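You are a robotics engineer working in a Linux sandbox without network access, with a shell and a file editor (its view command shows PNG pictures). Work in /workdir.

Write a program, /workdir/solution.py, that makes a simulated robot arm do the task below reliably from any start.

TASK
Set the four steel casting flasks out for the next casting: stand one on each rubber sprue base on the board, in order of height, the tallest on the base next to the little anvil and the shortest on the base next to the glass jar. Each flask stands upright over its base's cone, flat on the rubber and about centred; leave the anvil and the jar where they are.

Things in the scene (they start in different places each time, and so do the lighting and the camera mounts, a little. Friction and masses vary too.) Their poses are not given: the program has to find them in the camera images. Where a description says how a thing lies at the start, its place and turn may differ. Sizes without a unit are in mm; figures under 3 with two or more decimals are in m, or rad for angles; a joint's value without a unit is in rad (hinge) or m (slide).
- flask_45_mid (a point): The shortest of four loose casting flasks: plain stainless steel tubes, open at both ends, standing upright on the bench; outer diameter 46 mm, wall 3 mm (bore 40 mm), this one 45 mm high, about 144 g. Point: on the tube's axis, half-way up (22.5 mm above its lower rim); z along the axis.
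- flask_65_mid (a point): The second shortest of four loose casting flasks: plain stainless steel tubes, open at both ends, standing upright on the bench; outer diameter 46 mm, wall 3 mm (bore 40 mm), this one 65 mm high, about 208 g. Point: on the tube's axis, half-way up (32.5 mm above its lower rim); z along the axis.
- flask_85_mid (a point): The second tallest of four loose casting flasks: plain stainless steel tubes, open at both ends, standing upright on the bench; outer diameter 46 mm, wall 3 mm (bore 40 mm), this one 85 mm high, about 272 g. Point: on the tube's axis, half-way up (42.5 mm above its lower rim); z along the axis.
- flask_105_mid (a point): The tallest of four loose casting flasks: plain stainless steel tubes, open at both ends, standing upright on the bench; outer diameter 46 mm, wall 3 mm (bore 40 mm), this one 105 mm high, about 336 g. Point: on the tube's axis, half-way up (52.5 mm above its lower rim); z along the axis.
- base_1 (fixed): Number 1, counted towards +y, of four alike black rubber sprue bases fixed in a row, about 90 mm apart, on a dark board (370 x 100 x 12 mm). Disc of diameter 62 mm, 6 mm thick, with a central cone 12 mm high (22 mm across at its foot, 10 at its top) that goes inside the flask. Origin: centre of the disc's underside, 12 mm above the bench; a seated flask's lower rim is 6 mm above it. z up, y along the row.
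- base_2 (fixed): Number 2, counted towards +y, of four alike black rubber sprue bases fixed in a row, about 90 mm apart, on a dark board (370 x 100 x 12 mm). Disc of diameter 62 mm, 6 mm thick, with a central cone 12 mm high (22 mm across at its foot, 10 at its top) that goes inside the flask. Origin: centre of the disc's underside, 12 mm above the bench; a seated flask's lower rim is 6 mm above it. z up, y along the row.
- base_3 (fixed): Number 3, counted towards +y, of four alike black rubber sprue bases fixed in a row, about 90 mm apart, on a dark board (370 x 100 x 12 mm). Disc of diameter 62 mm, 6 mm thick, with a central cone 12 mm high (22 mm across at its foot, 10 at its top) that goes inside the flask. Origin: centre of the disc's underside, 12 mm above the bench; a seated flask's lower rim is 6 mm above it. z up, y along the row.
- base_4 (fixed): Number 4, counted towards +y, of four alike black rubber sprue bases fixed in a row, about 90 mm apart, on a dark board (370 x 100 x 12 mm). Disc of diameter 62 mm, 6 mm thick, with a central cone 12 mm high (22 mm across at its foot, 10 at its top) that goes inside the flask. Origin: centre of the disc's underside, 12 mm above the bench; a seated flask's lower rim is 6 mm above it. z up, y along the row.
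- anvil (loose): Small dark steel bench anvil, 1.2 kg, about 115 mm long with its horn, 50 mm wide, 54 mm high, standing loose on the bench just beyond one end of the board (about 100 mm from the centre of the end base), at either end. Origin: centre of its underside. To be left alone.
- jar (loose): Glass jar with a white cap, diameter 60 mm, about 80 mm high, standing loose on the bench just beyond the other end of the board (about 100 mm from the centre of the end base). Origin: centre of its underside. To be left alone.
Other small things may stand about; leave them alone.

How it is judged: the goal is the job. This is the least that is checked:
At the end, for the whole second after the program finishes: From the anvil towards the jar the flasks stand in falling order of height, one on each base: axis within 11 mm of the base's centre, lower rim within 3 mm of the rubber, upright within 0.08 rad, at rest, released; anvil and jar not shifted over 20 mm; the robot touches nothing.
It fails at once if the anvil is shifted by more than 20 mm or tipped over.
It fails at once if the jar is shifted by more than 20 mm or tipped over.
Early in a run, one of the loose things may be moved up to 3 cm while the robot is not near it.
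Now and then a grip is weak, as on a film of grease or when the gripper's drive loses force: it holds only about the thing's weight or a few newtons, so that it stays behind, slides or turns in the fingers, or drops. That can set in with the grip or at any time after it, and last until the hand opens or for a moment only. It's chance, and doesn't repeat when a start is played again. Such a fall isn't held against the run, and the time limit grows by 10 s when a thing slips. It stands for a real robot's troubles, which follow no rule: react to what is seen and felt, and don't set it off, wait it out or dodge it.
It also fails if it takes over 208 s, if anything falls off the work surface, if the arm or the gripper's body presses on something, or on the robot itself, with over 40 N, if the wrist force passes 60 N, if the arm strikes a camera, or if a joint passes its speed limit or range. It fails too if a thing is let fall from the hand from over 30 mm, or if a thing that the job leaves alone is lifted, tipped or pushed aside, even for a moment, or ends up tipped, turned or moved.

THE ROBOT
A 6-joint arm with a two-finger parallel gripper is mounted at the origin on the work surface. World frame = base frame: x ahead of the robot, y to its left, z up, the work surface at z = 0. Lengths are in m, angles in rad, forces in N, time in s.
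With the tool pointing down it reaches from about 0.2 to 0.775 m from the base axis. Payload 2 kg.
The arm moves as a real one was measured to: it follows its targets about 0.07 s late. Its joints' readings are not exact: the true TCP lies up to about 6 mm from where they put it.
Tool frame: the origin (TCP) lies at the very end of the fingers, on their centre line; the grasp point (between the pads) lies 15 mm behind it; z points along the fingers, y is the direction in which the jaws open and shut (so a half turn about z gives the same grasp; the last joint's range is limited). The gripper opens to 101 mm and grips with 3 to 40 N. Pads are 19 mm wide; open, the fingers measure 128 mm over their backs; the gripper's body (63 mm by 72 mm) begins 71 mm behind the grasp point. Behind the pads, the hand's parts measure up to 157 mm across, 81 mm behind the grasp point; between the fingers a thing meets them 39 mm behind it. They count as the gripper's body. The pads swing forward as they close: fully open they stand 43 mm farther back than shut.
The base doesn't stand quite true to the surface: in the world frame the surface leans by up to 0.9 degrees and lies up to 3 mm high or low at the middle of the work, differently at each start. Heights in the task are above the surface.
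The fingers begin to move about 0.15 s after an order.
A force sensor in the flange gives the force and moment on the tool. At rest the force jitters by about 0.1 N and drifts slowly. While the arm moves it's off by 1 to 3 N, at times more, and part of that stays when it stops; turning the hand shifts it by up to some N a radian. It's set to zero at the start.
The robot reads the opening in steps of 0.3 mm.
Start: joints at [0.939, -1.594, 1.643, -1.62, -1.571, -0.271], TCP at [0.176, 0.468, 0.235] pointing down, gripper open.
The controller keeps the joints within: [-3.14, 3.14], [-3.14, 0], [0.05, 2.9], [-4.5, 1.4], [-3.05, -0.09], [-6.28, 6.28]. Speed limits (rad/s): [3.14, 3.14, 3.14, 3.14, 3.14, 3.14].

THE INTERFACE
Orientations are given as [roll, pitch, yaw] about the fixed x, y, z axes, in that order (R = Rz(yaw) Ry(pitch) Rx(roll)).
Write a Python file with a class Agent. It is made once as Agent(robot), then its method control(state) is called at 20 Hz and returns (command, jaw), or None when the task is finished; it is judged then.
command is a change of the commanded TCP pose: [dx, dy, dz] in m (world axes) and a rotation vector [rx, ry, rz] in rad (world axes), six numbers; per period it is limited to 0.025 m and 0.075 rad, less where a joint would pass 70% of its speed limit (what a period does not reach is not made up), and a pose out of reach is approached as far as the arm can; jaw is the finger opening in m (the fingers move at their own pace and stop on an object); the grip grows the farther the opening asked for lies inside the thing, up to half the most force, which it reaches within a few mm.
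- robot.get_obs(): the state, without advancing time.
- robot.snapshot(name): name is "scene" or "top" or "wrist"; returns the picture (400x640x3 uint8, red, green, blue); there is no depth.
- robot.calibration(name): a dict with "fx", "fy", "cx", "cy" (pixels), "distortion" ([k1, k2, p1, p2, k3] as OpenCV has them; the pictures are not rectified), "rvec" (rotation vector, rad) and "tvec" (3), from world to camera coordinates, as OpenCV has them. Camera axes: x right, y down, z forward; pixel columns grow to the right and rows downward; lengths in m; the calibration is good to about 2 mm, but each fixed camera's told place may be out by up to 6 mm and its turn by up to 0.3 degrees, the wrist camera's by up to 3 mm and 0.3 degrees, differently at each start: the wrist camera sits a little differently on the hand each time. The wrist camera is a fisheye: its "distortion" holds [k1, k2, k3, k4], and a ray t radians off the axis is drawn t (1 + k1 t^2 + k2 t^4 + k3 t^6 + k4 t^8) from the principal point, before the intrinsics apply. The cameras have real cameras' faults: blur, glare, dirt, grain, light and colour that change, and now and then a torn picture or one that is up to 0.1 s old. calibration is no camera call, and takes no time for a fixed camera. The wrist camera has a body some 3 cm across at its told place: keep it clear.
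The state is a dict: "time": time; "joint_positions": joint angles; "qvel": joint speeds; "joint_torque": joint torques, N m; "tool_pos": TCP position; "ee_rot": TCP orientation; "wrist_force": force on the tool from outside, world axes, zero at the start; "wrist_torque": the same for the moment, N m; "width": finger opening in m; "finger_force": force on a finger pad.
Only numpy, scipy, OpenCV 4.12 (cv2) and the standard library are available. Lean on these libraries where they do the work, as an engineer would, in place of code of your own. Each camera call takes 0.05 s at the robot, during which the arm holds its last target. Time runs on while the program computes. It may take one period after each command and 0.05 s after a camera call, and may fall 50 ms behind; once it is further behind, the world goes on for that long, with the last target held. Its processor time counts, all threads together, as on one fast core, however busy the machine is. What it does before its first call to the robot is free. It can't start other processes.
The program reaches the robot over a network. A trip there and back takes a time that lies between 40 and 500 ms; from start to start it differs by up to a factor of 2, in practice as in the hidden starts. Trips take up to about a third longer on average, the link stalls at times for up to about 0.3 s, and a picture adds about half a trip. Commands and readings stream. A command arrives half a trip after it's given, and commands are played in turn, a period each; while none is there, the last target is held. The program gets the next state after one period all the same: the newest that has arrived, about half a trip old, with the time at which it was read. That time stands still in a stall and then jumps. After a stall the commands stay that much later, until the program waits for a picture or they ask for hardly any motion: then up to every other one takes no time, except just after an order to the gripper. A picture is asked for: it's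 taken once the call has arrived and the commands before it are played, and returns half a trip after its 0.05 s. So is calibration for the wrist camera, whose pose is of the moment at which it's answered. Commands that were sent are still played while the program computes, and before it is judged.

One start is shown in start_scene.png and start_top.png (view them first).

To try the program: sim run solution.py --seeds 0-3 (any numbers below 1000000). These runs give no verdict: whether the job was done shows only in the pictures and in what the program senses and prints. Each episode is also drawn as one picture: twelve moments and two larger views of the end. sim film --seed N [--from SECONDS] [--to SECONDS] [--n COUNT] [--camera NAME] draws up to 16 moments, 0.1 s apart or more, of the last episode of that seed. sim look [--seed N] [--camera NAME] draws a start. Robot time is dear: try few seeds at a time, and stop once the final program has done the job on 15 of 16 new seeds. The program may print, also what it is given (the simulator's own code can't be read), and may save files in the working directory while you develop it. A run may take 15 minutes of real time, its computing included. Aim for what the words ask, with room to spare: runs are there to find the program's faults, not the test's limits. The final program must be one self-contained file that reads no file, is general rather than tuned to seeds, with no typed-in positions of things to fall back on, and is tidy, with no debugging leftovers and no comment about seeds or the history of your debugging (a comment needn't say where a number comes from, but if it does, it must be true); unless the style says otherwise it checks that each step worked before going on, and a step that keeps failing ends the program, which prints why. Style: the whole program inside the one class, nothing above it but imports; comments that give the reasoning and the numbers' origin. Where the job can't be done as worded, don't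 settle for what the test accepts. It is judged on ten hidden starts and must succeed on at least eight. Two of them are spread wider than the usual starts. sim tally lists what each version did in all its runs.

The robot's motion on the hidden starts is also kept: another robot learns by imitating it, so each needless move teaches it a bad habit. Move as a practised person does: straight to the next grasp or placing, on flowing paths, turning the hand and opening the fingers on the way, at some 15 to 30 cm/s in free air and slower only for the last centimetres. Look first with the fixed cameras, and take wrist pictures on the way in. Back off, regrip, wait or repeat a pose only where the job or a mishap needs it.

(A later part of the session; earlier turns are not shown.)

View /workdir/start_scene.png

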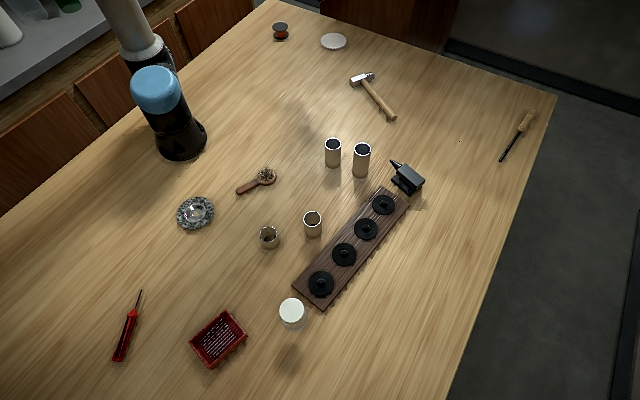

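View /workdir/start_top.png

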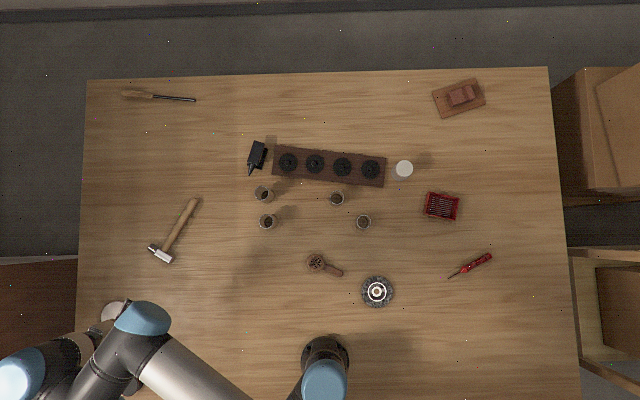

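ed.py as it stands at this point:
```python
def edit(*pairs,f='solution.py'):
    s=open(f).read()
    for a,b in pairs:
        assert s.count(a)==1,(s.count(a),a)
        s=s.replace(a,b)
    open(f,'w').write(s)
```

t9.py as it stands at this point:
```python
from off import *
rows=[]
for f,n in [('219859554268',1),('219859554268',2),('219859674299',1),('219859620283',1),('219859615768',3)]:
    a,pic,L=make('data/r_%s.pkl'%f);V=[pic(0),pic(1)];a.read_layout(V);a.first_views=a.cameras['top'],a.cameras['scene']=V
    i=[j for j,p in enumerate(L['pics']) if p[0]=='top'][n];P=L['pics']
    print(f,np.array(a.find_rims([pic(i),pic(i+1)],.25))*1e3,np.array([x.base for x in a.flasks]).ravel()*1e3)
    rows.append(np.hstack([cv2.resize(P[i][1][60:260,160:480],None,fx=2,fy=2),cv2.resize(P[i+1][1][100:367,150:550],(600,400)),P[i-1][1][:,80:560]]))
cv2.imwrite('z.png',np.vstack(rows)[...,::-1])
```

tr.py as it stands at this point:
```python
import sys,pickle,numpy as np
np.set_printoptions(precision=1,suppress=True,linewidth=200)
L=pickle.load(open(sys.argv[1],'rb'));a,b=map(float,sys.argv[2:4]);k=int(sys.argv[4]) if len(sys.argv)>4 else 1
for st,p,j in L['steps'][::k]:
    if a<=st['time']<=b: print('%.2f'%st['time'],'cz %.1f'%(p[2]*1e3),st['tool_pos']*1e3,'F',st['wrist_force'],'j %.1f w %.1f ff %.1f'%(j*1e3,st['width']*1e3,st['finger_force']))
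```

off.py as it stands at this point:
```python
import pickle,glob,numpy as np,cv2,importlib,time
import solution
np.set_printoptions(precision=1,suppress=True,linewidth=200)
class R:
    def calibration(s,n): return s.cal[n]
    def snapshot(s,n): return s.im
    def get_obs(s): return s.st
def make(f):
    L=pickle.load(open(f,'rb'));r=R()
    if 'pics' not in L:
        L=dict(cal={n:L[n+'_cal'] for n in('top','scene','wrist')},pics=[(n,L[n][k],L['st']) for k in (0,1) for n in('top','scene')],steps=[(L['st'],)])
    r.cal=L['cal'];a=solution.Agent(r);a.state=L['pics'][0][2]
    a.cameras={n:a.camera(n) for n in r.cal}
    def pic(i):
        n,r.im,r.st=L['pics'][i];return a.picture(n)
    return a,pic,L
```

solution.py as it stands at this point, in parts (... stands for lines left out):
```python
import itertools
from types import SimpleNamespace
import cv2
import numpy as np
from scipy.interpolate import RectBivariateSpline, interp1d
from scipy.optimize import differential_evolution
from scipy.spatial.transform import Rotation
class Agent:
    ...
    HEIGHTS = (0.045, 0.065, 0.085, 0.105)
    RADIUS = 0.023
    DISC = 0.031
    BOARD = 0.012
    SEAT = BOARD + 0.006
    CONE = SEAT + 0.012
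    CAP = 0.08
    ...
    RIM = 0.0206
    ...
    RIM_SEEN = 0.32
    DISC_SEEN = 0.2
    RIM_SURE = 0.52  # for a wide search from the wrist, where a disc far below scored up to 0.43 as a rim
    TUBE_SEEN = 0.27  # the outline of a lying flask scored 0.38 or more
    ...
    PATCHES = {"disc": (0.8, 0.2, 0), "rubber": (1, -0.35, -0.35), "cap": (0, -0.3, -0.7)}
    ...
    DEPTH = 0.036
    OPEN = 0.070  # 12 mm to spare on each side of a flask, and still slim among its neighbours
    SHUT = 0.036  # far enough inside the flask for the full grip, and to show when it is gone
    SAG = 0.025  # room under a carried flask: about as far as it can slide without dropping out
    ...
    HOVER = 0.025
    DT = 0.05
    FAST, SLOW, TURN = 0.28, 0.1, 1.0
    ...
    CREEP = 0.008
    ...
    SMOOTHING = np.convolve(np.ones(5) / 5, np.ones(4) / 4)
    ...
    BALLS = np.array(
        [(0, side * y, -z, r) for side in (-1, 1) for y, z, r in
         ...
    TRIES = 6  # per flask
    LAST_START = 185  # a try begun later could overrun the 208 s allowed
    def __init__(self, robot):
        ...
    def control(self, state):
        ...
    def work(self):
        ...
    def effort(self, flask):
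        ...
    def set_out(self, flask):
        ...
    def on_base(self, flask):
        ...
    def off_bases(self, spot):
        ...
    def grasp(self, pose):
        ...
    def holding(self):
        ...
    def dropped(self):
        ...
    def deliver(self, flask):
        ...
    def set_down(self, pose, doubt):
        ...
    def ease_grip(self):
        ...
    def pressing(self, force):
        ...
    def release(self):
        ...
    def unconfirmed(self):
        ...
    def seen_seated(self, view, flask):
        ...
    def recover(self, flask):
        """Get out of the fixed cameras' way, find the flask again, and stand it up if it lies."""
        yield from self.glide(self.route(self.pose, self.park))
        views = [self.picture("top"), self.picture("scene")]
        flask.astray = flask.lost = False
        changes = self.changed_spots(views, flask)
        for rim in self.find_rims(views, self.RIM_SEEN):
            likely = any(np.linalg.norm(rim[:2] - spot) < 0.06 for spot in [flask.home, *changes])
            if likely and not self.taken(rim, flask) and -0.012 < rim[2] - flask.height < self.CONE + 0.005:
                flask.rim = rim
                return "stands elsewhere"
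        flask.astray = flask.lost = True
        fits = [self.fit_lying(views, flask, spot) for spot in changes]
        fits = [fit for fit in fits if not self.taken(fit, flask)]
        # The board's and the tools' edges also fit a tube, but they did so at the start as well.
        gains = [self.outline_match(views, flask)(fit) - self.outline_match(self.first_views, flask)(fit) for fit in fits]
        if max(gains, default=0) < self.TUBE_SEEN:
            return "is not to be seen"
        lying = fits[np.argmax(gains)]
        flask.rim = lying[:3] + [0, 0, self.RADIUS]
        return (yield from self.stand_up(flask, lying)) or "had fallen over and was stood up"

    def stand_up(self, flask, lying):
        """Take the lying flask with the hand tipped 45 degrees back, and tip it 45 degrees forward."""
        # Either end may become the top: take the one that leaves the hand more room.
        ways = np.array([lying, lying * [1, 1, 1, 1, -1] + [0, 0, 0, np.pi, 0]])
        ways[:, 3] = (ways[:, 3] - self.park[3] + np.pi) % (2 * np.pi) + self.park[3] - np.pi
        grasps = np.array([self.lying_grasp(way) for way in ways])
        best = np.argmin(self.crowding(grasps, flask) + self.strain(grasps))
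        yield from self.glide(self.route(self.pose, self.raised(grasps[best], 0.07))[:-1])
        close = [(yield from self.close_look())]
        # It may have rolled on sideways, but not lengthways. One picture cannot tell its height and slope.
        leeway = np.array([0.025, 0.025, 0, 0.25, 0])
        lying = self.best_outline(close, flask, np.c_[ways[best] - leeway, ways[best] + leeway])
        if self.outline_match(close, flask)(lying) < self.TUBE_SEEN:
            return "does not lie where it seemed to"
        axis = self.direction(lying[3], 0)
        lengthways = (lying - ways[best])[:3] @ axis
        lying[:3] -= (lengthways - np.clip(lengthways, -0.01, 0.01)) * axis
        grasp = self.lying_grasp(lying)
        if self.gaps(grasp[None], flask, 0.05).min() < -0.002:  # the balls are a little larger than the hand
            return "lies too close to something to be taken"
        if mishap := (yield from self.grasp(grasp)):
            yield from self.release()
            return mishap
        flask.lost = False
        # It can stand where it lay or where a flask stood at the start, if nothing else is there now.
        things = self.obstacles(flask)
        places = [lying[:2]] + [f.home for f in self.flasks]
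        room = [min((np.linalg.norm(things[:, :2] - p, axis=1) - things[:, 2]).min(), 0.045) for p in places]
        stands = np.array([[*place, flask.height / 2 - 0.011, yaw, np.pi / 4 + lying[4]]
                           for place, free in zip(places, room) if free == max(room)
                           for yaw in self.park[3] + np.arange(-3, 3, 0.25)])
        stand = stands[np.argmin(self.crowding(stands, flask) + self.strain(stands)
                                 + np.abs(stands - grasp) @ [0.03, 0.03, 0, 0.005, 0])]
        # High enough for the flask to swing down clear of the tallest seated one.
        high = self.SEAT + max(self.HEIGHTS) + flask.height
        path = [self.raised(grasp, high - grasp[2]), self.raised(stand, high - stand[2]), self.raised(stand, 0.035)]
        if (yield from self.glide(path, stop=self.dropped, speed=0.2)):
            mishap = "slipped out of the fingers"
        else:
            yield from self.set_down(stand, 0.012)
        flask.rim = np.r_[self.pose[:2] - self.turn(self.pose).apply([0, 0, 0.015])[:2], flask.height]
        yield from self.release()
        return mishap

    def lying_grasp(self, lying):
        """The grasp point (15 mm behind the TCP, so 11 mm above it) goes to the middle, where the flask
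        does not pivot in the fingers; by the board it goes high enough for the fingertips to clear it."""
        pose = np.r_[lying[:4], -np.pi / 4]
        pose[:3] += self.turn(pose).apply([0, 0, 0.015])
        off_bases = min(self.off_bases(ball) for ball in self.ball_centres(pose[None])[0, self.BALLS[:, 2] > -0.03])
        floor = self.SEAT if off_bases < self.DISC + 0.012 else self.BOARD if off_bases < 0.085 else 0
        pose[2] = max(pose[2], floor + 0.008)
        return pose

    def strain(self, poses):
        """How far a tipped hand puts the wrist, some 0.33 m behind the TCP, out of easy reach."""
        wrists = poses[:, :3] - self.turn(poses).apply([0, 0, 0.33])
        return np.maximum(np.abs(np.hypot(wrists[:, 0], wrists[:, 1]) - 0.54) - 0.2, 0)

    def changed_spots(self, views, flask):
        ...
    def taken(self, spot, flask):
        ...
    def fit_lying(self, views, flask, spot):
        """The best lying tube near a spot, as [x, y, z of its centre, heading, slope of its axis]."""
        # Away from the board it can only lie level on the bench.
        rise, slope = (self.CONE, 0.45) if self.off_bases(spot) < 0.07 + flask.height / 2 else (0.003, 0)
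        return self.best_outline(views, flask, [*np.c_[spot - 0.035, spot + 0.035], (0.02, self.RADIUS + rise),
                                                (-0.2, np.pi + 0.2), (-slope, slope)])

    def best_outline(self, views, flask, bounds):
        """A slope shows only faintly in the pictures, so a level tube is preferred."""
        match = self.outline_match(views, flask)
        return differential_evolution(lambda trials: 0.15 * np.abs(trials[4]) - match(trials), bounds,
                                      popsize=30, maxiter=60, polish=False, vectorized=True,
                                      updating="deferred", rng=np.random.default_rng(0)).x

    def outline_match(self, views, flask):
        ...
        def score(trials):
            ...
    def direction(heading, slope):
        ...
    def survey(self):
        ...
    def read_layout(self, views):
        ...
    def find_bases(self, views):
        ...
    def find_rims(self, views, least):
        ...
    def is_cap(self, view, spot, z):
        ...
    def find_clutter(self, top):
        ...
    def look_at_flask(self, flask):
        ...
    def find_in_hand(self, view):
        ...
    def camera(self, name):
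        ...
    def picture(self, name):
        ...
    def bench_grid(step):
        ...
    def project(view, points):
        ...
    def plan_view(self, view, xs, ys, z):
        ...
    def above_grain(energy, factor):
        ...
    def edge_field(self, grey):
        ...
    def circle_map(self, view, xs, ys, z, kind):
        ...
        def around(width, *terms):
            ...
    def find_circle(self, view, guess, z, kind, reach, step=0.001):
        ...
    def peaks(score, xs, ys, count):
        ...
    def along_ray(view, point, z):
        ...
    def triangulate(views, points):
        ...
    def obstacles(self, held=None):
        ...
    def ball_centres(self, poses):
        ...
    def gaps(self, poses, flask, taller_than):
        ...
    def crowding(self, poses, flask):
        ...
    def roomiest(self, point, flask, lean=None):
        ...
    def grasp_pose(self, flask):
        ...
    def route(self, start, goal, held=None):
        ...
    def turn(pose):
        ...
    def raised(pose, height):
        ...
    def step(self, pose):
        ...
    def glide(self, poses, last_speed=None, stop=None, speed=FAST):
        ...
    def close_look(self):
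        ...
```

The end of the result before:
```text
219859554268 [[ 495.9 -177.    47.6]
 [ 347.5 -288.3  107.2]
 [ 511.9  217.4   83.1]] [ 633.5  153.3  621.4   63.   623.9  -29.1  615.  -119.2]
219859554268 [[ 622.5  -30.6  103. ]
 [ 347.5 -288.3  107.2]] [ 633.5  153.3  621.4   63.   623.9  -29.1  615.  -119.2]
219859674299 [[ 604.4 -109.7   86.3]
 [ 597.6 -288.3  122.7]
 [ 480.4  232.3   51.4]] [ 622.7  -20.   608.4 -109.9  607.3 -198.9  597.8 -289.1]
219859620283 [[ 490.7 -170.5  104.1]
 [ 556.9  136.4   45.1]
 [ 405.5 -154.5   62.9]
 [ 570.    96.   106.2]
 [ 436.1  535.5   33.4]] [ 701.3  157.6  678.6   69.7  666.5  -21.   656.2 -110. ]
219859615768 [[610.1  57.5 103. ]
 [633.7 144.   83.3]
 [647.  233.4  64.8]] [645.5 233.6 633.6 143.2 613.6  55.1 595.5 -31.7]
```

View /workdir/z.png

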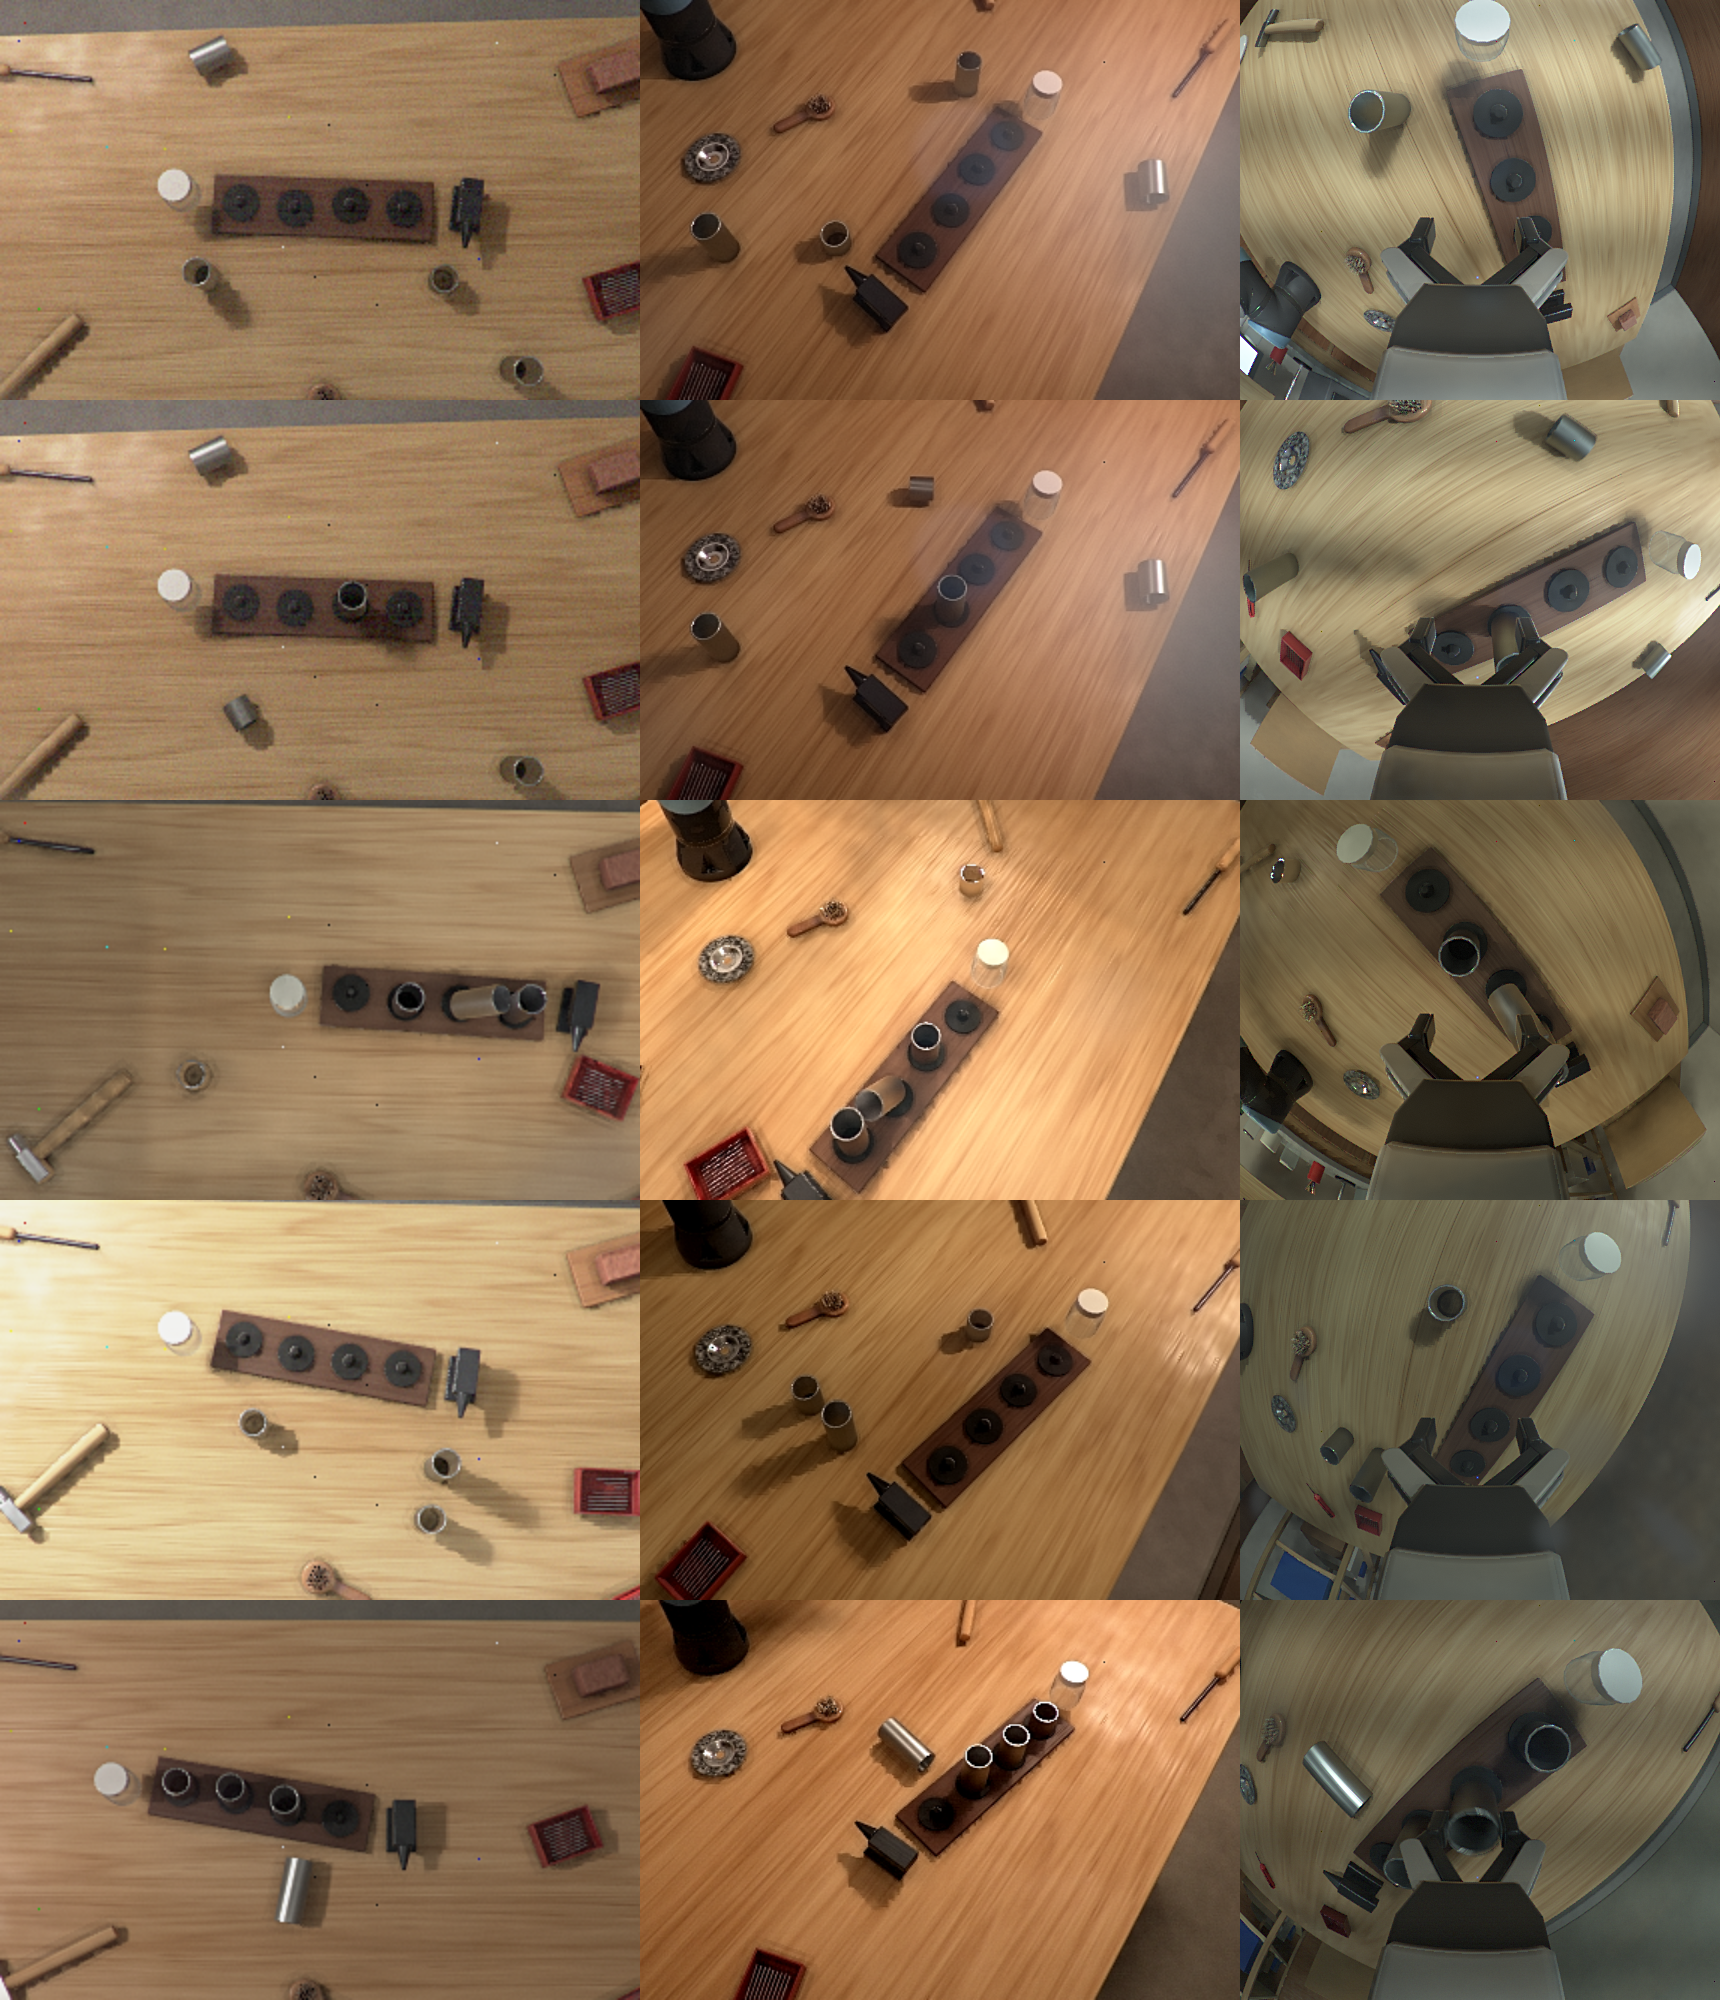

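```bash
cd /workdir; python3 - <<'E'
from ed import edit
s=open('solution.py').read()
def between(a,b): return s[s.index(a):s.index(b)]
edit(
('''        return (yield from self.stand_up(flask, lying)) or "had fallen over and was stood up"''','''        return (yield from self.stand_up(flask, lying))'''),
(between('    def stand_up','        pose[:3] += self.turn(pose)'),
'''    def stand_up(self, flask, lying):
        """Take the lying flask with the hand tipped 45 degrees back, and tip it 45 degrees forward.
        With no room for a tipped hand, take it from above and lay it down where there is."""
        # Either end may become the top: take the one that leaves the hand more room.
        ways = np.array([lying, lying * [1, 1, 1, 1, -1] + [0, 0, 0, np.pi, 0]])
        ways[:, 3] = (ways[:, 3] - self.park[3] + np.pi) % (2 * np.pi) + self.park[3] - np.pi
        for tip in (np.pi / 4, 0):
            grasps = np.array([self.lying_grasp(way, tip) for way in ways])
            # The balls are a little larger than the hand, hence the small overlap allowed.
            possible = (self.gaps(grasps, flask, 0.05).min(1) > -0.002) & (self.strain(grasps) < 0.03)
            if possible.any():
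                break
        else:
            return "lies where it cannot be taken"
        best = np.argmin(self.crowding(grasps, flask) + 0.005 * np.abs(ways[:, 3] - self.pose[3]) - possible)
        yield from self.glide(self.route(self.pose, self.raised(grasps[best], 0.07))[:-1])
        close = [(yield from self.close_look())]
        # It may have rolled on a little. One picture cannot tell its height and slope, so these stay.
        leeway = np.array([0.02, 0.02, 0, 0.25, 0])
        lying = self.best_outline(close, flask, np.c_[ways[best] - leeway, ways[best] + leeway])
        if self.outline_match(close, flask)(lying) < self.TUBE_SEEN:
            return "does not lie where it seemed to"
        mishap = (yield from self.grasp(self.lying_grasp(lying, tip))) or (yield from self.put_back(flask, lying, tip))
        flask.lost = bool(mishap) or not tip
        spot = self.pose[:2] - self.turn(self.pose).apply([0, 0, 0.015])[:2]
        flask.rim = np.r_[spot, flask.height if tip else 2 * self.RADIUS]
        yield from self.release()
        return mishap or f"had fallen over and was {'stood up' if tip else 'laid in a better place'}"

    def put_back(self, flask, lying, tip):
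        """Set a flask that was taken lying on the bench: where it lay or one stood at first, if that is free."""
        things = self.obstacles(flask)
        places = [lying[:2]] + [f.home for f in self.flasks]
        room = [min((np.linalg.norm(things[:, :2] - p, axis=1) - things[:, 2]).min(), 0.065) for p in places]
        z = (flask.height / 2 if tip else self.RADIUS) - 0.015 * np.cos(tip)
        goals = np.array([[*place, z, yaw, tip + lying[4]] for place, free in zip(places, room) if free == max(room)
                          for yaw in self.park[3] + np.arange(-3, 3, 0.25)])
        # The tipped hand needs the room: now if the flask is being stood up, else at the next grasp.
        tipped = goals if tip else goals - [0, 0, 0, 0, np.pi / 4]
        travel = np.abs(goals - self.pose) @ [0.03, 0.03, 0, 0.005, 0]
        goal = goals[np.argmin(self.crowding(tipped, flask) + self.strain(tipped) + travel)]
        high = self.SEAT + max(self.HEIGHTS) + flask.height / 2 + self.SAG  # clear of the tallest seated flask
        path = [self.raised(self.pose, high - self.pose[2]), self.raised(goal, high - z), self.raised(goal, self.HOVER)]
        if (yield from self.glide(path, stop=self.dropped, speed=0.2)):
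            return "slipped out of the fingers"
        yield from self.set_down(goal, 0.012)
        return None

    def lying_grasp(self, lying, tip):
        """The grasp point, 15 mm behind the TCP, goes to the middle, where the flask does not pivot
        in the fingers. By the board it goes high enough for the fingertips to clear that."""
        pose = np.r_[lying[:4], -tip]
'''),
('''        return self.best_outline(views, flask, [*np.c_[spot - 0.035, spot + 0.035], (0.02, self.RADIUS + rise),
                                                (-0.2, np.pi + 0.2), (-slope, slope)])
''','''        # The wood's grain gives false optima, so a coarse grid comes before the fine fit.
        offsets = np.arange(-0.036, 0.037, 0.006)
        grid = np.reshape(np.meshgrid(spot[0] + offsets, spot[1] + offsets, self.RADIUS + np.arange(0, rise, 0.016),
                                      np.radians(np.arange(0, 180, 15)), 0), (5, -1))
        x, y, _, heading, _ = grid[:, np.argmax(self.outline_match(views, flask)(grid))]
        return self.best_outline(views, flask, [(x - 0.01, x + 0.01), (y - 0.01, y + 0.01), (0.02, self.RADIUS + rise),
                                                (heading - 0.3, heading + 0.3), (-slope, slope)])
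'''),
('popsize=30, maxiter=60','popsize=30, maxiter=25'),
('How far a tipped hand puts','How far each pose puts'),
)
E
python3 t8.py; cat >> t9.py <<'E'
a,pic,L=make('data/r_219859554268.pkl');V=[pic(0),pic(1)];a.read_layout(V);a.first_views=a.cameras['top'],a.cameras['scene']=V
i=[j for j,p in enumerate(L['pics']) if p[0]=='top'][2];W=[pic(i),pic(i+1)];fl=a.flasks[0]
for sp in a.changed_spots(W,fl):
    r=a.fit_lying(W,fl,sp);print(sp*1e3,r*1e3,[a.outline_match(x,fl)(r)*100 for x in (W,V,W[:1],W[1:])])
E
python3 t9.py | tail -10
```

```text
217958080 [0.48  0.366 0.087] [ 0.334 -0.164  0.025  1.599  0.   ] [-0.001 -0.002  0.     0.011  0.   ] [0.549]
218021669 [0.448 0.26  0.025] [ 0.488 -0.023  0.022  1.552  0.   ] [-0.002 -0.004  0.     0.032  0.   ] [0.526]
219261243 [0.519 0.18  0.156] [0.481 0.061 0.025 0.633 0.   ] [-0.003  0.003  0.    -0.13   0.   ] [0.424]
219337813 [0.436 0.059 0.016] [0.495 0.112 0.023 0.004 0.   ] [-0.007  0.006  0.    -0.02   0.   ] [0.536]
219337813 [0.382 0.046 0.034] [0.394 0.195 0.026 0.751 0.   ] [-0.009  0.006  0.    -0.02   0.   ] [0.43]
219351225 [0.404 0.403 0.158] [ 0.495 -0.055  0.026  0.135  0.   ] [-0.005 -0.001  0.     0.002  0.   ] [0.441]
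219449071 [0.399 0.164 0.099] [ 0.556 -0.109  0.024  0.174  0.   ] [-0.002 -0.006  0.    -0.041  0.   ] [0.477]
219639217771 [0.415 0.058 0.031] [0.481 0.097 0.023 2.635 0.006] [-0.001 -0.006  0.     0.039  0.   ] [0.451]
 [ 436.1  535.5   33.4]] [ 701.3  157.6  678.6   69.7  666.5  -21.   656.2 -110. ]
219859615768 [[610.1  57.5 103. ]
 [633.7 144.   83.3]
 [647.  233.4  64.8]] [645.5 233.6 633.6 143.2 613.6  55.1 595.5 -31.7]
[ 490. -187.] [ 488.9 -175.3   20.  1813.7    0. ] [array([6.5], dtype=float32), array([9.3], dtype=float32), array([5.7], dtype=float32), array([7.3], dtype=float32)]
[586. -79.] [ 616.4 -118.7   22.2 1339.8    4.7] [array([26.5], dtype=float32), array([29.1], dtype=float32), array([25.9], dtype=float32), array([27.], dtype=float32)]
[625. -28.] [ 619.9  -22.5   52.9 2083.8   -1. ] [array([33.1], dtype=float32), array([18.2], dtype=float32), array([34.], dtype=float32), array([32.2], dtype=float32)]
[ 292. -508.] [ 284.1 -525.2   23.3 2207.8    0. ] [array([10.8], dtype=float32), array([6.4], dtype=float32), array([8.3], dtype=float32), array([13.3], dtype=float32)]
[589. 194.] [ 633.5  153.2   20.  2791.4    0.5] [array([26.7], dtype=float32), array([27.4], dtype=float32), array([26.1], dtype=float32), array([27.2], dtype=float32)]
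[ 475. -505.] [ 475.8 -487.8   20.  1934.3    0. ] [array([28.1], dtype=float32), array([25.6], dtype=float32), array([21.9], dtype=float32), array([34.2], dtype=float32)]
```

```bash
cd /workdir; sed -i 's/^for sp in a.changed_spots(W,fl):/for sp in [np.array([.45,.135]),np.array([.43,.12])]:/' t9.py; python3 t9.py | tail -2; cat solution.py harness.txt > dev.py; sed -i 's/_ALL=True/_ALL=False/' dev.py; sim run dev.py --seeds 20-27 | grep -v 'rim z\|drawn'
```

```text
[450. 135.] [448.7 154.9  25.5 526.9   0. ] [array([42.3], dtype=float32), array([6.3], dtype=float32), array([39.9], dtype=float32), array([44.7], dtype=float32)]
[430. 120.] [448.5 154.6  25.9 540.5   0. ] [array([42.3], dtype=float32), array([6.2], dtype=float32), array([40.3], dtype=float32), array([44.4], dtype=float32)]
seed 20: ran (44.89 s, 0.79 s of it while the program computed)
  peaks (forces smoothed over 0.04 s; joint_speed as a share of its limit): {'wrist_N': 23.93, 'joint_speed': 0.31}
  printed:
    LOG data/r_220137196484.pkl
       9.8 rubber z13 [-4.3  4.9] 0.58  hand [ 0.3 -0.1  0.   0. ]  touch 1.1 doubt 3.6 yaw 1.21
       18.9 rubber z13 [-3.   3.4] 0.51  hand [-0.2  0.3  0.   0. ]  touch 6.8 doubt 3.6 yaw 0.51
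       26.7 rubber z13 [-1.9  3.6] 0.51  hand [-0.2  0.2  0.   0. ]  touch 1.2 doubt 3.9 yaw 0.69
       37.9 rubber z13 [-2.7  3.9] 0.49  hand [ 0.7 -0.4  0.   0. ]  touch -4.3 doubt 7.7 yaw 1.04
    All four flasks are seen standing on their bases.
seed 21: ran (39.09 s, 0.94 s of it while the program computed)
  peaks (forces smoothed over 0.04 s; joint_speed as a share of its limit): {'wrist_N': 27.48, 'joint_speed': 0.32}
  printed:
    LOG data/r_220137357281.pkl
       8.4 rubber z13 [-3.4 -1.5] 0.65  hand [ 0.5 -0.2  0.   0. ]  touch -0.9 doubt 5.0 yaw 1.21
       15.6 rubber z13 [-5.  -0.2] 0.65  hand [0.7 0.1 0.  0. ]  touch -2.1 doubt 3.3 yaw 1.73
       24.3 rubber z13 [-3.4 -0. ] 0.56  hand [0.8 0.1 0.  0. ]  touch 2.6 doubt 6.3 yaw 1.73
       33.1 rubber z13 [-4.1 -0.6] 0.54  hand [ 0.7  0.1 -3.1  0.6]  touch -3.6 doubt 7.4 yaw 1.73
    All four flasks are seen standing on their bases.
seed 22: ran (39.28 s, 0.88 s of it while the program computed)
  peaks (forces smoothed over 0.04 s; joint_speed as a share of its limit): {'wrist_N': 28.35, 'joint_speed': 0.26}
  printed:
    LOG data/r_220137133440.pkl
       8.4 rubber z13 [0.5 1.8] 0.51  hand [-0.1  0.   0.   0. ]  touch -1.3 doubt 3.4 yaw 1.21
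       16.5 rubber z13 [1.4 1.5] 0.53  hand [ 1.3 -0.5  0.   0. ]  touch -0.2 doubt 4.8 yaw 1.21
       24.3 rubber z13 [2.  0.9] 0.48  hand [ 1.2 -0.5  0.   0. ]  touch -1.2 doubt 3.4 yaw 1.21
       33.3 rubber z13 [1.8 2.8] 0.47  hand [ 1.6 -0.6  0.   0. ]  touch -3.2 doubt 6.0 yaw 1.21
    All four flasks are seen standing on their bases.
seed 23: ran (38.97 s, 0.72 s of it while the program computed)
  peaks (forces smoothed over 0.04 s; joint_speed as a share of its limit): {'wrist_N': 26.23, 'joint_speed': 0.27}
  printed:
    LOG data/r_220137235996.pkl
       8.5 rubber z13 [-1.   0.1] 0.61  hand [ 0.3 -0.1  0.   0. ]  touch 3.4 doubt 6.3 yaw 1.21
       16.4 rubber z13 [-0.6  1.4] 0.58  hand [ 0.6 -0.2  0.   0. ]  touch 1.5 doubt 4.5 yaw 1.21
       25.0 rubber z13 [-1.4 -0.7] 0.59  hand [ 0. -0.  0.  0.]  touch -1.8 doubt 5.7 yaw 1.21
       33.8 rubber z13 [-0.9 -0.4] 0.43  hand [ 0.6 -0.2  0.   0. ]  touch 0.9 doubt 4.6 yaw 1.21
    All four flasks are seen standing on their bases.
seed 24: ran (42.27 s, 0.84 s of it while the program computed)
  peaks (forces smoothed over 0.04 s; joint_speed as a share of its limit): {'wrist_N': 25.26, 'joint_speed': 0.29}
  printed:
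    LOG data/r_220201739116.pkl
       9.2 rubber z13 [ 0.3 -0.9] 0.63  hand [-1.7  0.6  0.   0. ]  touch -1.8 doubt 5.6 yaw 1.21
       17.7 rubber z13 [0.6 0.3] 0.54  hand [-1.1  0.4  0.   0. ]  touch 0.1 doubt 4.4 yaw 1.21
       27.6 rubber z13 [ 3.4 -1.2] 0.51  hand [-1.1  1.4  0.   0. ]  touch -3.9 doubt 6.1 yaw 0.69
       37.7 rubber z13 [ 1.7 -1.1] 0.55  hand [-1.5  1.8  0.   0. ]  touch 6.2 doubt 6.1 yaw 0.69
    All four flasks are seen standing on their bases.
seed 25: ran (48.75 s, 0.89 s of it while the program computed)
  peaks (forces smoothed over 0.04 s; joint_speed as a share of its limit): {'wrist_N': 24.31, 'joint_speed': 0.26}
  printed:
    LOG data/r_220203642707.pkl
    8.6 s: the 45 mm flask slipped out of the fingers
       14.6 rubber z13 [1.  4.4] 0.61  hand [-1.   0.4  0.   0. ]  touch -0.0 doubt 7.3 yaw 1.21
       23.0 rubber z13 [0.9 5.3] 0.60  hand [-1.   0.4  0.   0. ]  touch -2.3 doubt 3.6 yaw 1.21
       32.0 rubber z13 [-0.   5.4] 0.65  hand [-1.   0.4  0.   0. ]  touch -2.8 doubt 4.3 yaw 1.21
       42.4 rubber z13 [0.7 5.9] 0.59  hand [-1.1  0.4  0.   0. ]  touch -4.8 doubt 5.9 yaw 1.21
    All four flasks are seen standing on their bases.
seed 26: ran (40.38 s, 0.73 s of it while the program computed)
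  peaks (forces smoothed over 0.04 s; joint_speed as a share of its limit): {'wrist_N': 31.21, 'joint_speed': 0.24}
  printed:
    LOG data/r_220208122586.pkl
       8.4 rubber z13 [-0.1 -1.9] 0.56  hand [-0.3  0.1  0.   0. ]  touch -1.1 doubt 3.5 yaw 1.21
       17.1 rubber z13 [ 0.  -2.7] 0.51  hand [-0.2  0.1  0.   0. ]  touch -1.8 doubt 4.5 yaw 1.21
       25.1 rubber z13 [ 0.4 -2.7] 0.58  hand [-0.3  0.1  0.   0. ]  touch -0.6 doubt 3.7 yaw 1.21
       34.0 rubber z13 [ 0.9 -1.5] 0.51  hand [-0.2  0.1  0.   0. ]  touch -1.9 doubt 5.5 yaw 1.21
    All four flasks are seen standing on their bases.
seed 27: ran (42.62 s, 0.77 s of it while the program computed)
  peaks (forces smoothed over 0.04 s; joint_speed as a share of its limit): {'wrist_N': 23.57, 'joint_speed': 0.25}
  printed:
    LOG data/r_220214482012.pkl
       9.4 rubber z13 [-4.4 -0.7] 0.48  hand [ 3.3 -1.2  0.   0. ]  touch -0.3 doubt 5.0 yaw 1.21
       18.1 rubber z13 [-3.9 -1. ] 0.57  hand [ 3.  -1.1  0.   0. ]  touch 0.5 doubt 4.2 yaw 1.21
       27.8 rubber z13 [-3.8 -0.6] 0.59  hand [ 3.6 -1.4  0.   0. ]  touch 3.3 doubt 5.3 yaw 1.21
       37.3 rubber z13 [-4.4 -2.9] 0.41  hand [ 2.3 -0.9  0.   0. ]  touch 5.1 doubt 6.5 yaw 1.21
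    All four flasks are seen standing on their bases.
8 run
```

```bash
cd /workdir; sim tally | tail -3; python3 tr.py data/r_220137196484.pkl 14 21 3; cat > pl.py <<'E'
import sys,pickle,numpy as np,cv2
ims=[]
for f in sys.argv[1:]:
    L=pickle.load(open(f,'rb'));t=np.array([s[0]['time'] for s in L['steps']]);t,i=np.unique(t,return_index=True);S=[L['steps'][k][0] for k in i]
    p=np.array([s['tool_pos'] for s in S]);v=np.linalg.norm(np.gradient(p,t,axis=0),axis=1);im=np.full((330,1700,3),255,np.uint8)
    for y,c in ((v,(255,0,0)),(p[:,2],(0,140,0)),(np.array([s['width'] for s in S]),(0,0,255))): cv2.polylines(im,[np.c_[t*34,325-y*1000].astype(np.int32)],0,c,1,16)
    ims.append(im)
cv2.imwrite('z.png',np.vstack(ims))
E
python3 pl.py data/r_220137196484.pkl data/r_220137357281.pkl data/r_220203642707.pkl data/r_220208122586.pkl; cp $(ls -t pics/film_*_20.png|head -1) f.png
```

View /workdir/z.png

View /workdir/f.png

```text
version 10, dev.py: 4 runs, on seeds 16-19; peak wrist force 58 N, highest fall 662 mm, largest shift of a thing to be left alone 0 mm
version 11, dev.py: 8 runs, on seeds 20-27; peak wrist force 31 N, highest fall 1 mm, largest shift of a thing to be left alone 0 mm
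The program as it stands hasn't run.
14.47 cz 109.4 [484.4 167.8 110. ] F [ 1.1  0.1 -0.1] j 70.0 w 69.9 ff 0.0
14.62 cz 107.1 [484.4 167.8 110. ] F [1.  0.1 0. ] j 70.0 w 69.9 ff 0.0
14.78 cz 103.7 [484.4 167.8 110. ] F [ 1.1  0.1 -0.1] j 70.0 w 69.9 ff 0.0
14.91 cz 98.6 [484.4 167.8 110. ] F [ 1.   0.2 -0.1] j 70.0 w 69.9 ff 0.0
15.07 cz 82.2 [484.1 167.6 109.7] F [1.8 0.1 0.8] j 70.0 w 69.9 ff 0.0
15.23 cz 61.0 [482.  166.4 107.8] F [ 1.5 -0.2  0.6] j 70.0 w 69.9 ff 0.0
15.37 cz 50.8 [479.3 164.9 105.5] F [3.1 0.4 1.4] j 70.0 w 69.9 ff 0.0
15.53 cz 49.0 [475.1 162.4 101.3] F [3.6 0.8 0.7] j 70.0 w 69.9 ff 0.0
15.63 cz 49.0 [473.1 161.1  95.4] F [ 4.4 -0.1  1.2] j 36.0 w 69.9 ff 0.0
15.83 cz 49.0 [471.  160.   69.1] F [ 4.7  0.3 -0.3] j 36.0 w 69.9 ff 0.0
15.98 cz 49.0 [470.7 160.   54.1] F [ 5.3 -0.4  0.3] j 36.0 w 69.9 ff 0.0
16.11 cz 49.0 [470.8 160.   49.6] F [4.8 0.2 0.4] j 36.0 w 69.9 ff 0.0
16.27 cz 49.0 [470.9 160.   49. ] F [5.  0.2 0.6] j 36.0 w 69.9 ff 0.0
16.43 cz 49.0 [470.9 160.   49. ] F [5.1 0.2 0. ] j 36.0 w 54.5 ff 0.0
16.57 cz 49.7 [471.1 160.   49.2] F [4.9 0.1 3.7] j 36.0 w 44.3 ff 20.1
16.73 cz 63.0 [471.1 160.   49.2] F [4.7 0.1 3.6] j 36.0 w 44.3 ff 20.1
16.86 cz 97.6 [471.1 160.   49.2] F [4.5 0.  3.5] j 36.0 w 44.3 ff 20.1
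17.02 cz 128.0 [471.1 160.   49.2] F [4.6 0.  3.4] j 36.0 w 44.3 ff 20.1
17.18 cz 130.7 [470.9 160.   49.4] F [ 4.6  0.2 -2.2] j 36.0 w 44.3 ff 19.9
17.31 cz 118.0 [470.5 159.9  54.4] F [ 4.9 -1.2 -2.5] j 36.0 w 44.3 ff 19.6
17.46 cz 104.3 [470.5 159.9  79.8] F [ 5.2 -0.5 -2.9] j 36.0 w 44.0 ff 23.2
17.62 cz 94.6 [475.6 156.9 119.4] F [ 4.7 -0.1 -0.8] j 36.0 w 44.0 ff 23.2
17.75 cz 92.0 [491.  146.3 132.3] F [ 3.6  0.4 -0.5] j 36.0 w 44.0 ff 23.2
17.92 cz 92.0 [524.4 122.6 123.7] F [ 5.   0.1 -2.2] j 36.0 w 44.0 ff 23.2
18.92 cz 91.0 [597.9  70.7  91.8] F [ 4.2  0.1 -1.8] j 44.0 w 44.0 ff 23.2
19.07 cz 83.8 [598.   70.7  91.8] F [ 4.2 -0.1 -1.8] j 44.0 w 44.0 ff 23.2
19.20 cz 73.9 [598.   70.7  91.8] F [ 4.2 -0.  -2.1] j 44.0 w 44.0 ff 23.2
19.38 cz 70.7 [597.9  70.7  91.7] F [ 4.4  0.1 -1.7] j 44.0 w 44.0 ff 23.2
19.50 cz 69.8 [598.   70.7  91.5] F [ 3.9  0.2 -1.8] j 44.0 w 44.0 ff 23.2
19.63 cz 68.6 [598.6  70.2  88.2] F [ 4.7 -0.1 -1.3] j 44.0 w 44.3 ff 14.1
19.79 cz 67.4 [599.2  69.2  77.9] F [ 5.1  0.1 -2.2] j 44.0 w 44.3 ff 14.0
19.98 cz 73.8 [600.3  69.3  72.7] F [-1.1  3.2 23.5] j 70.0 w 44.7 ff 12.3
20.10 cz 73.8 [600.   69.2  71.3] F [3.2 1.7 3.3] j 70.0 w 44.7 ff 10.9
20.27 cz 73.8 [599.7  69.1  69.4] F [3.9 1.4 3.8] j 70.0 w 44.7 ff 11.8
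20.42 cz 73.8 [599.7  69.1  68.1] F [3.6 1.5 3.8] j 70.0 w 44.7 ff 12.3
20.57 cz 73.8 [599.7  68.9  73.4] F [ 4.6 -0.2 -1.2] j 70.0 w 44.7 ff 10.9
20.72 cz 76.6 [599.6  68.9  73.8] F [ 4.2 -0.5  0.4] j 70.0 w 55.8 ff 0.0
20.85 cz 94.5 [599.6  68.9  73.8] F [ 4.4 -0.4  0.2] j 70.0 w 69.9 ff 0.0
```

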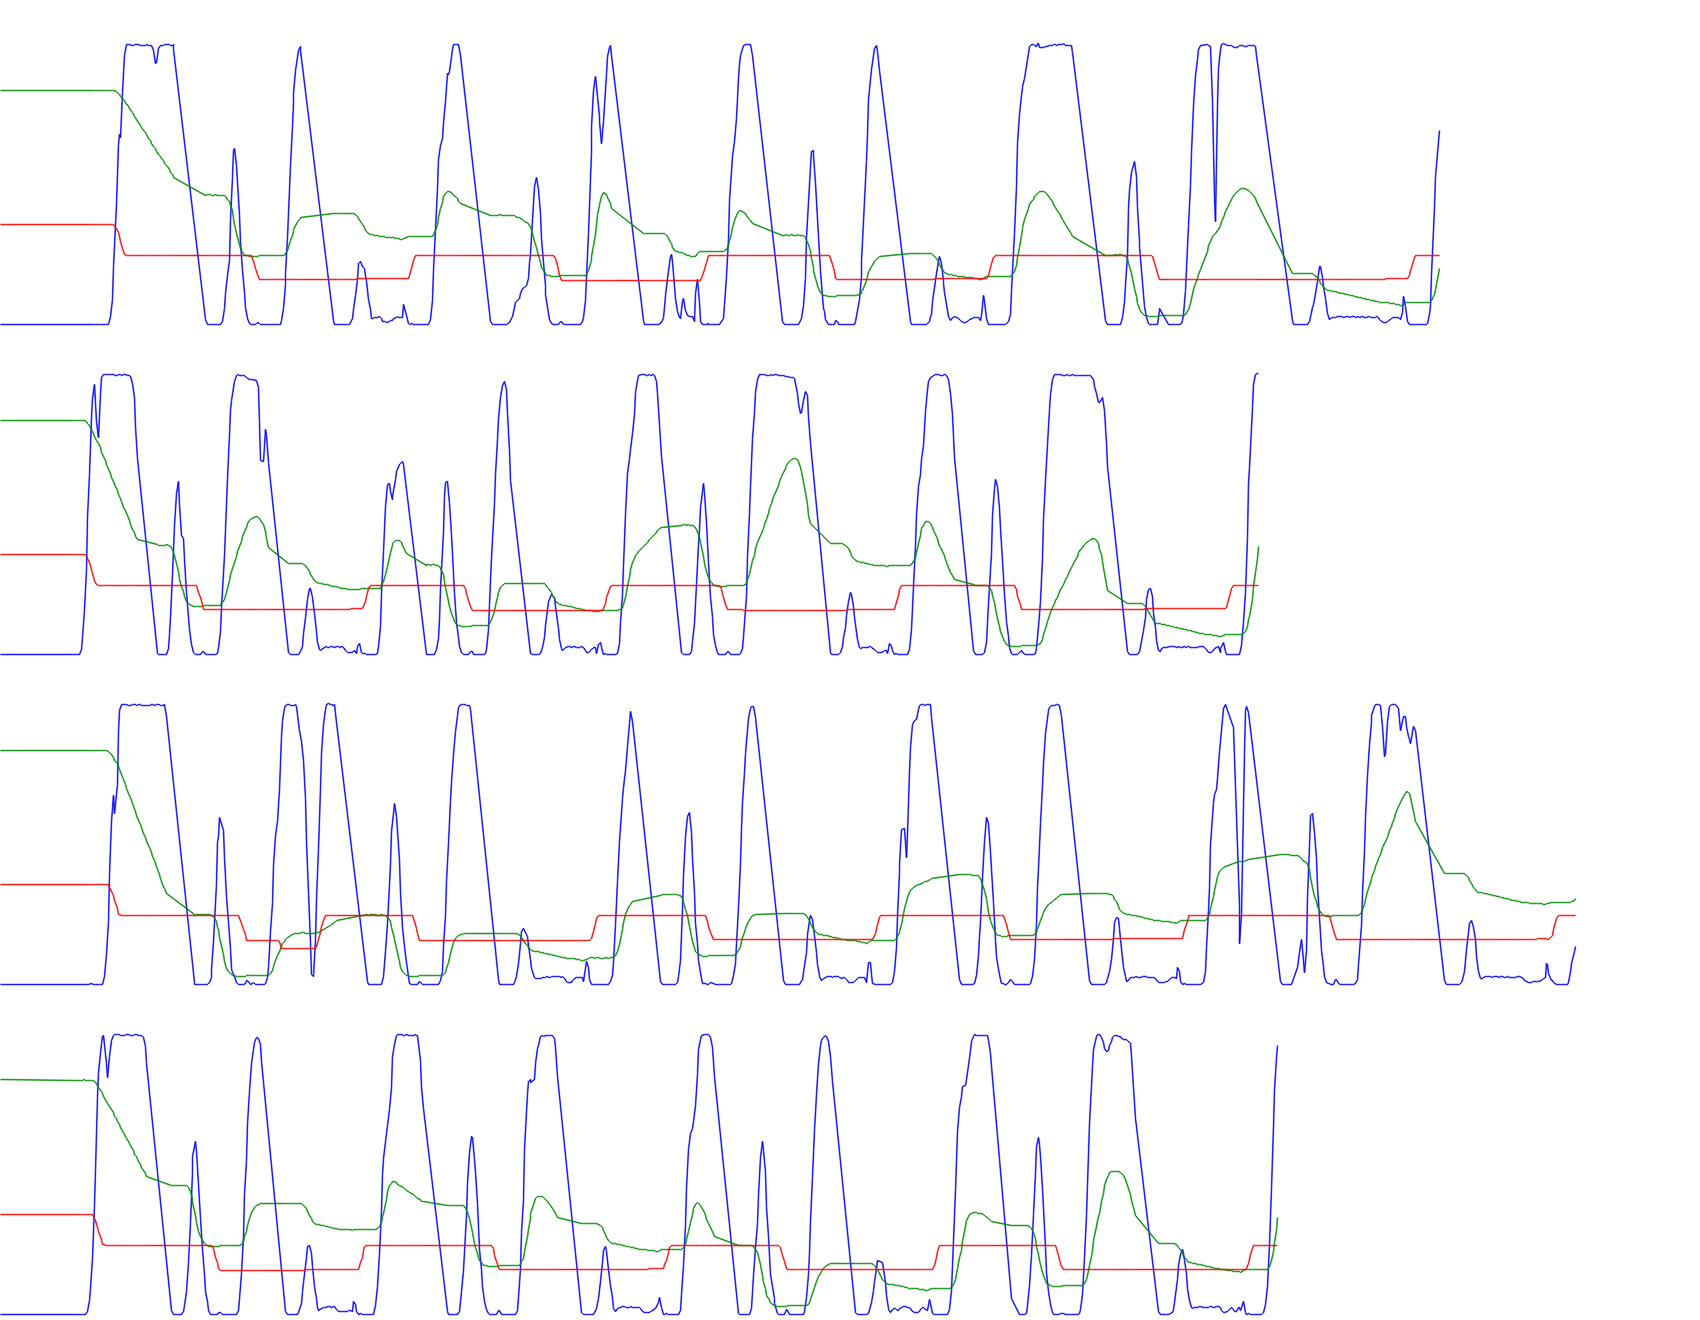

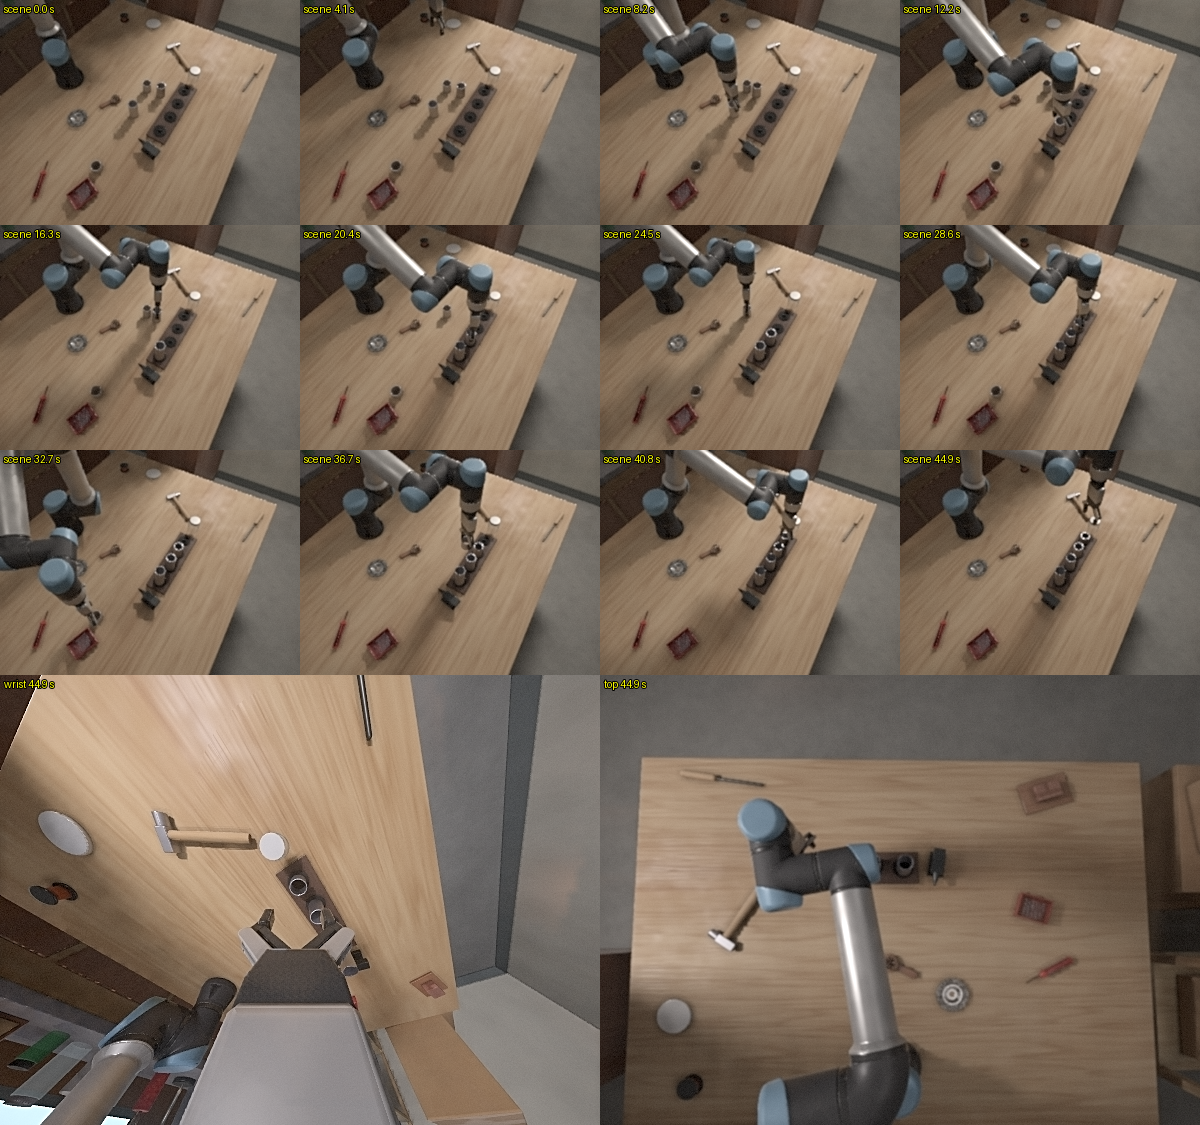

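```bash
cd /workdir; python3 - <<'E'
from off import *
P=np.array([[x,y,.105] for x,y in[(.55,-.36),(.55,-.42),(.55,-.48),(.45,-.48),(.35,-.48),(.5,.48)]]);R=[];S=[];LI=[]
for f in sorted(glob.glob('data/p_*')):
    a,pic,L=make(f);V=[pic(0),pic(1)];R.append(a.project(V[1],P)[:,1]);a.read_layout(V)
    S.append([min(a.find_circle(v,x.rim,x.height,'rim',.012,.0015)[1] for x in a.flasks) for v in V])
    p=np.linspace(-.025,.025,12);l=[sum(a.plan_view(v,x+p,y+p,.065).mean() for v in V) for x,y in (a.jar,a.anvil[1])];LI.append(l[0]/l[1])
print(np.min(R,0),np.max(R,0));print(np.sort(S,0)[:6].T*100,min(LI))
E
```

```text
[320.8 346.2 373.5 338.7 306.6  71.9] [339.6 367.2 397.1 363.7 335.4  92.3]
[[39.7 45.6 46.4 48.1 50.3 53.6]
 [24.3 27.4 28.3 33.3 34.5 35.4]] 1.2278821
```

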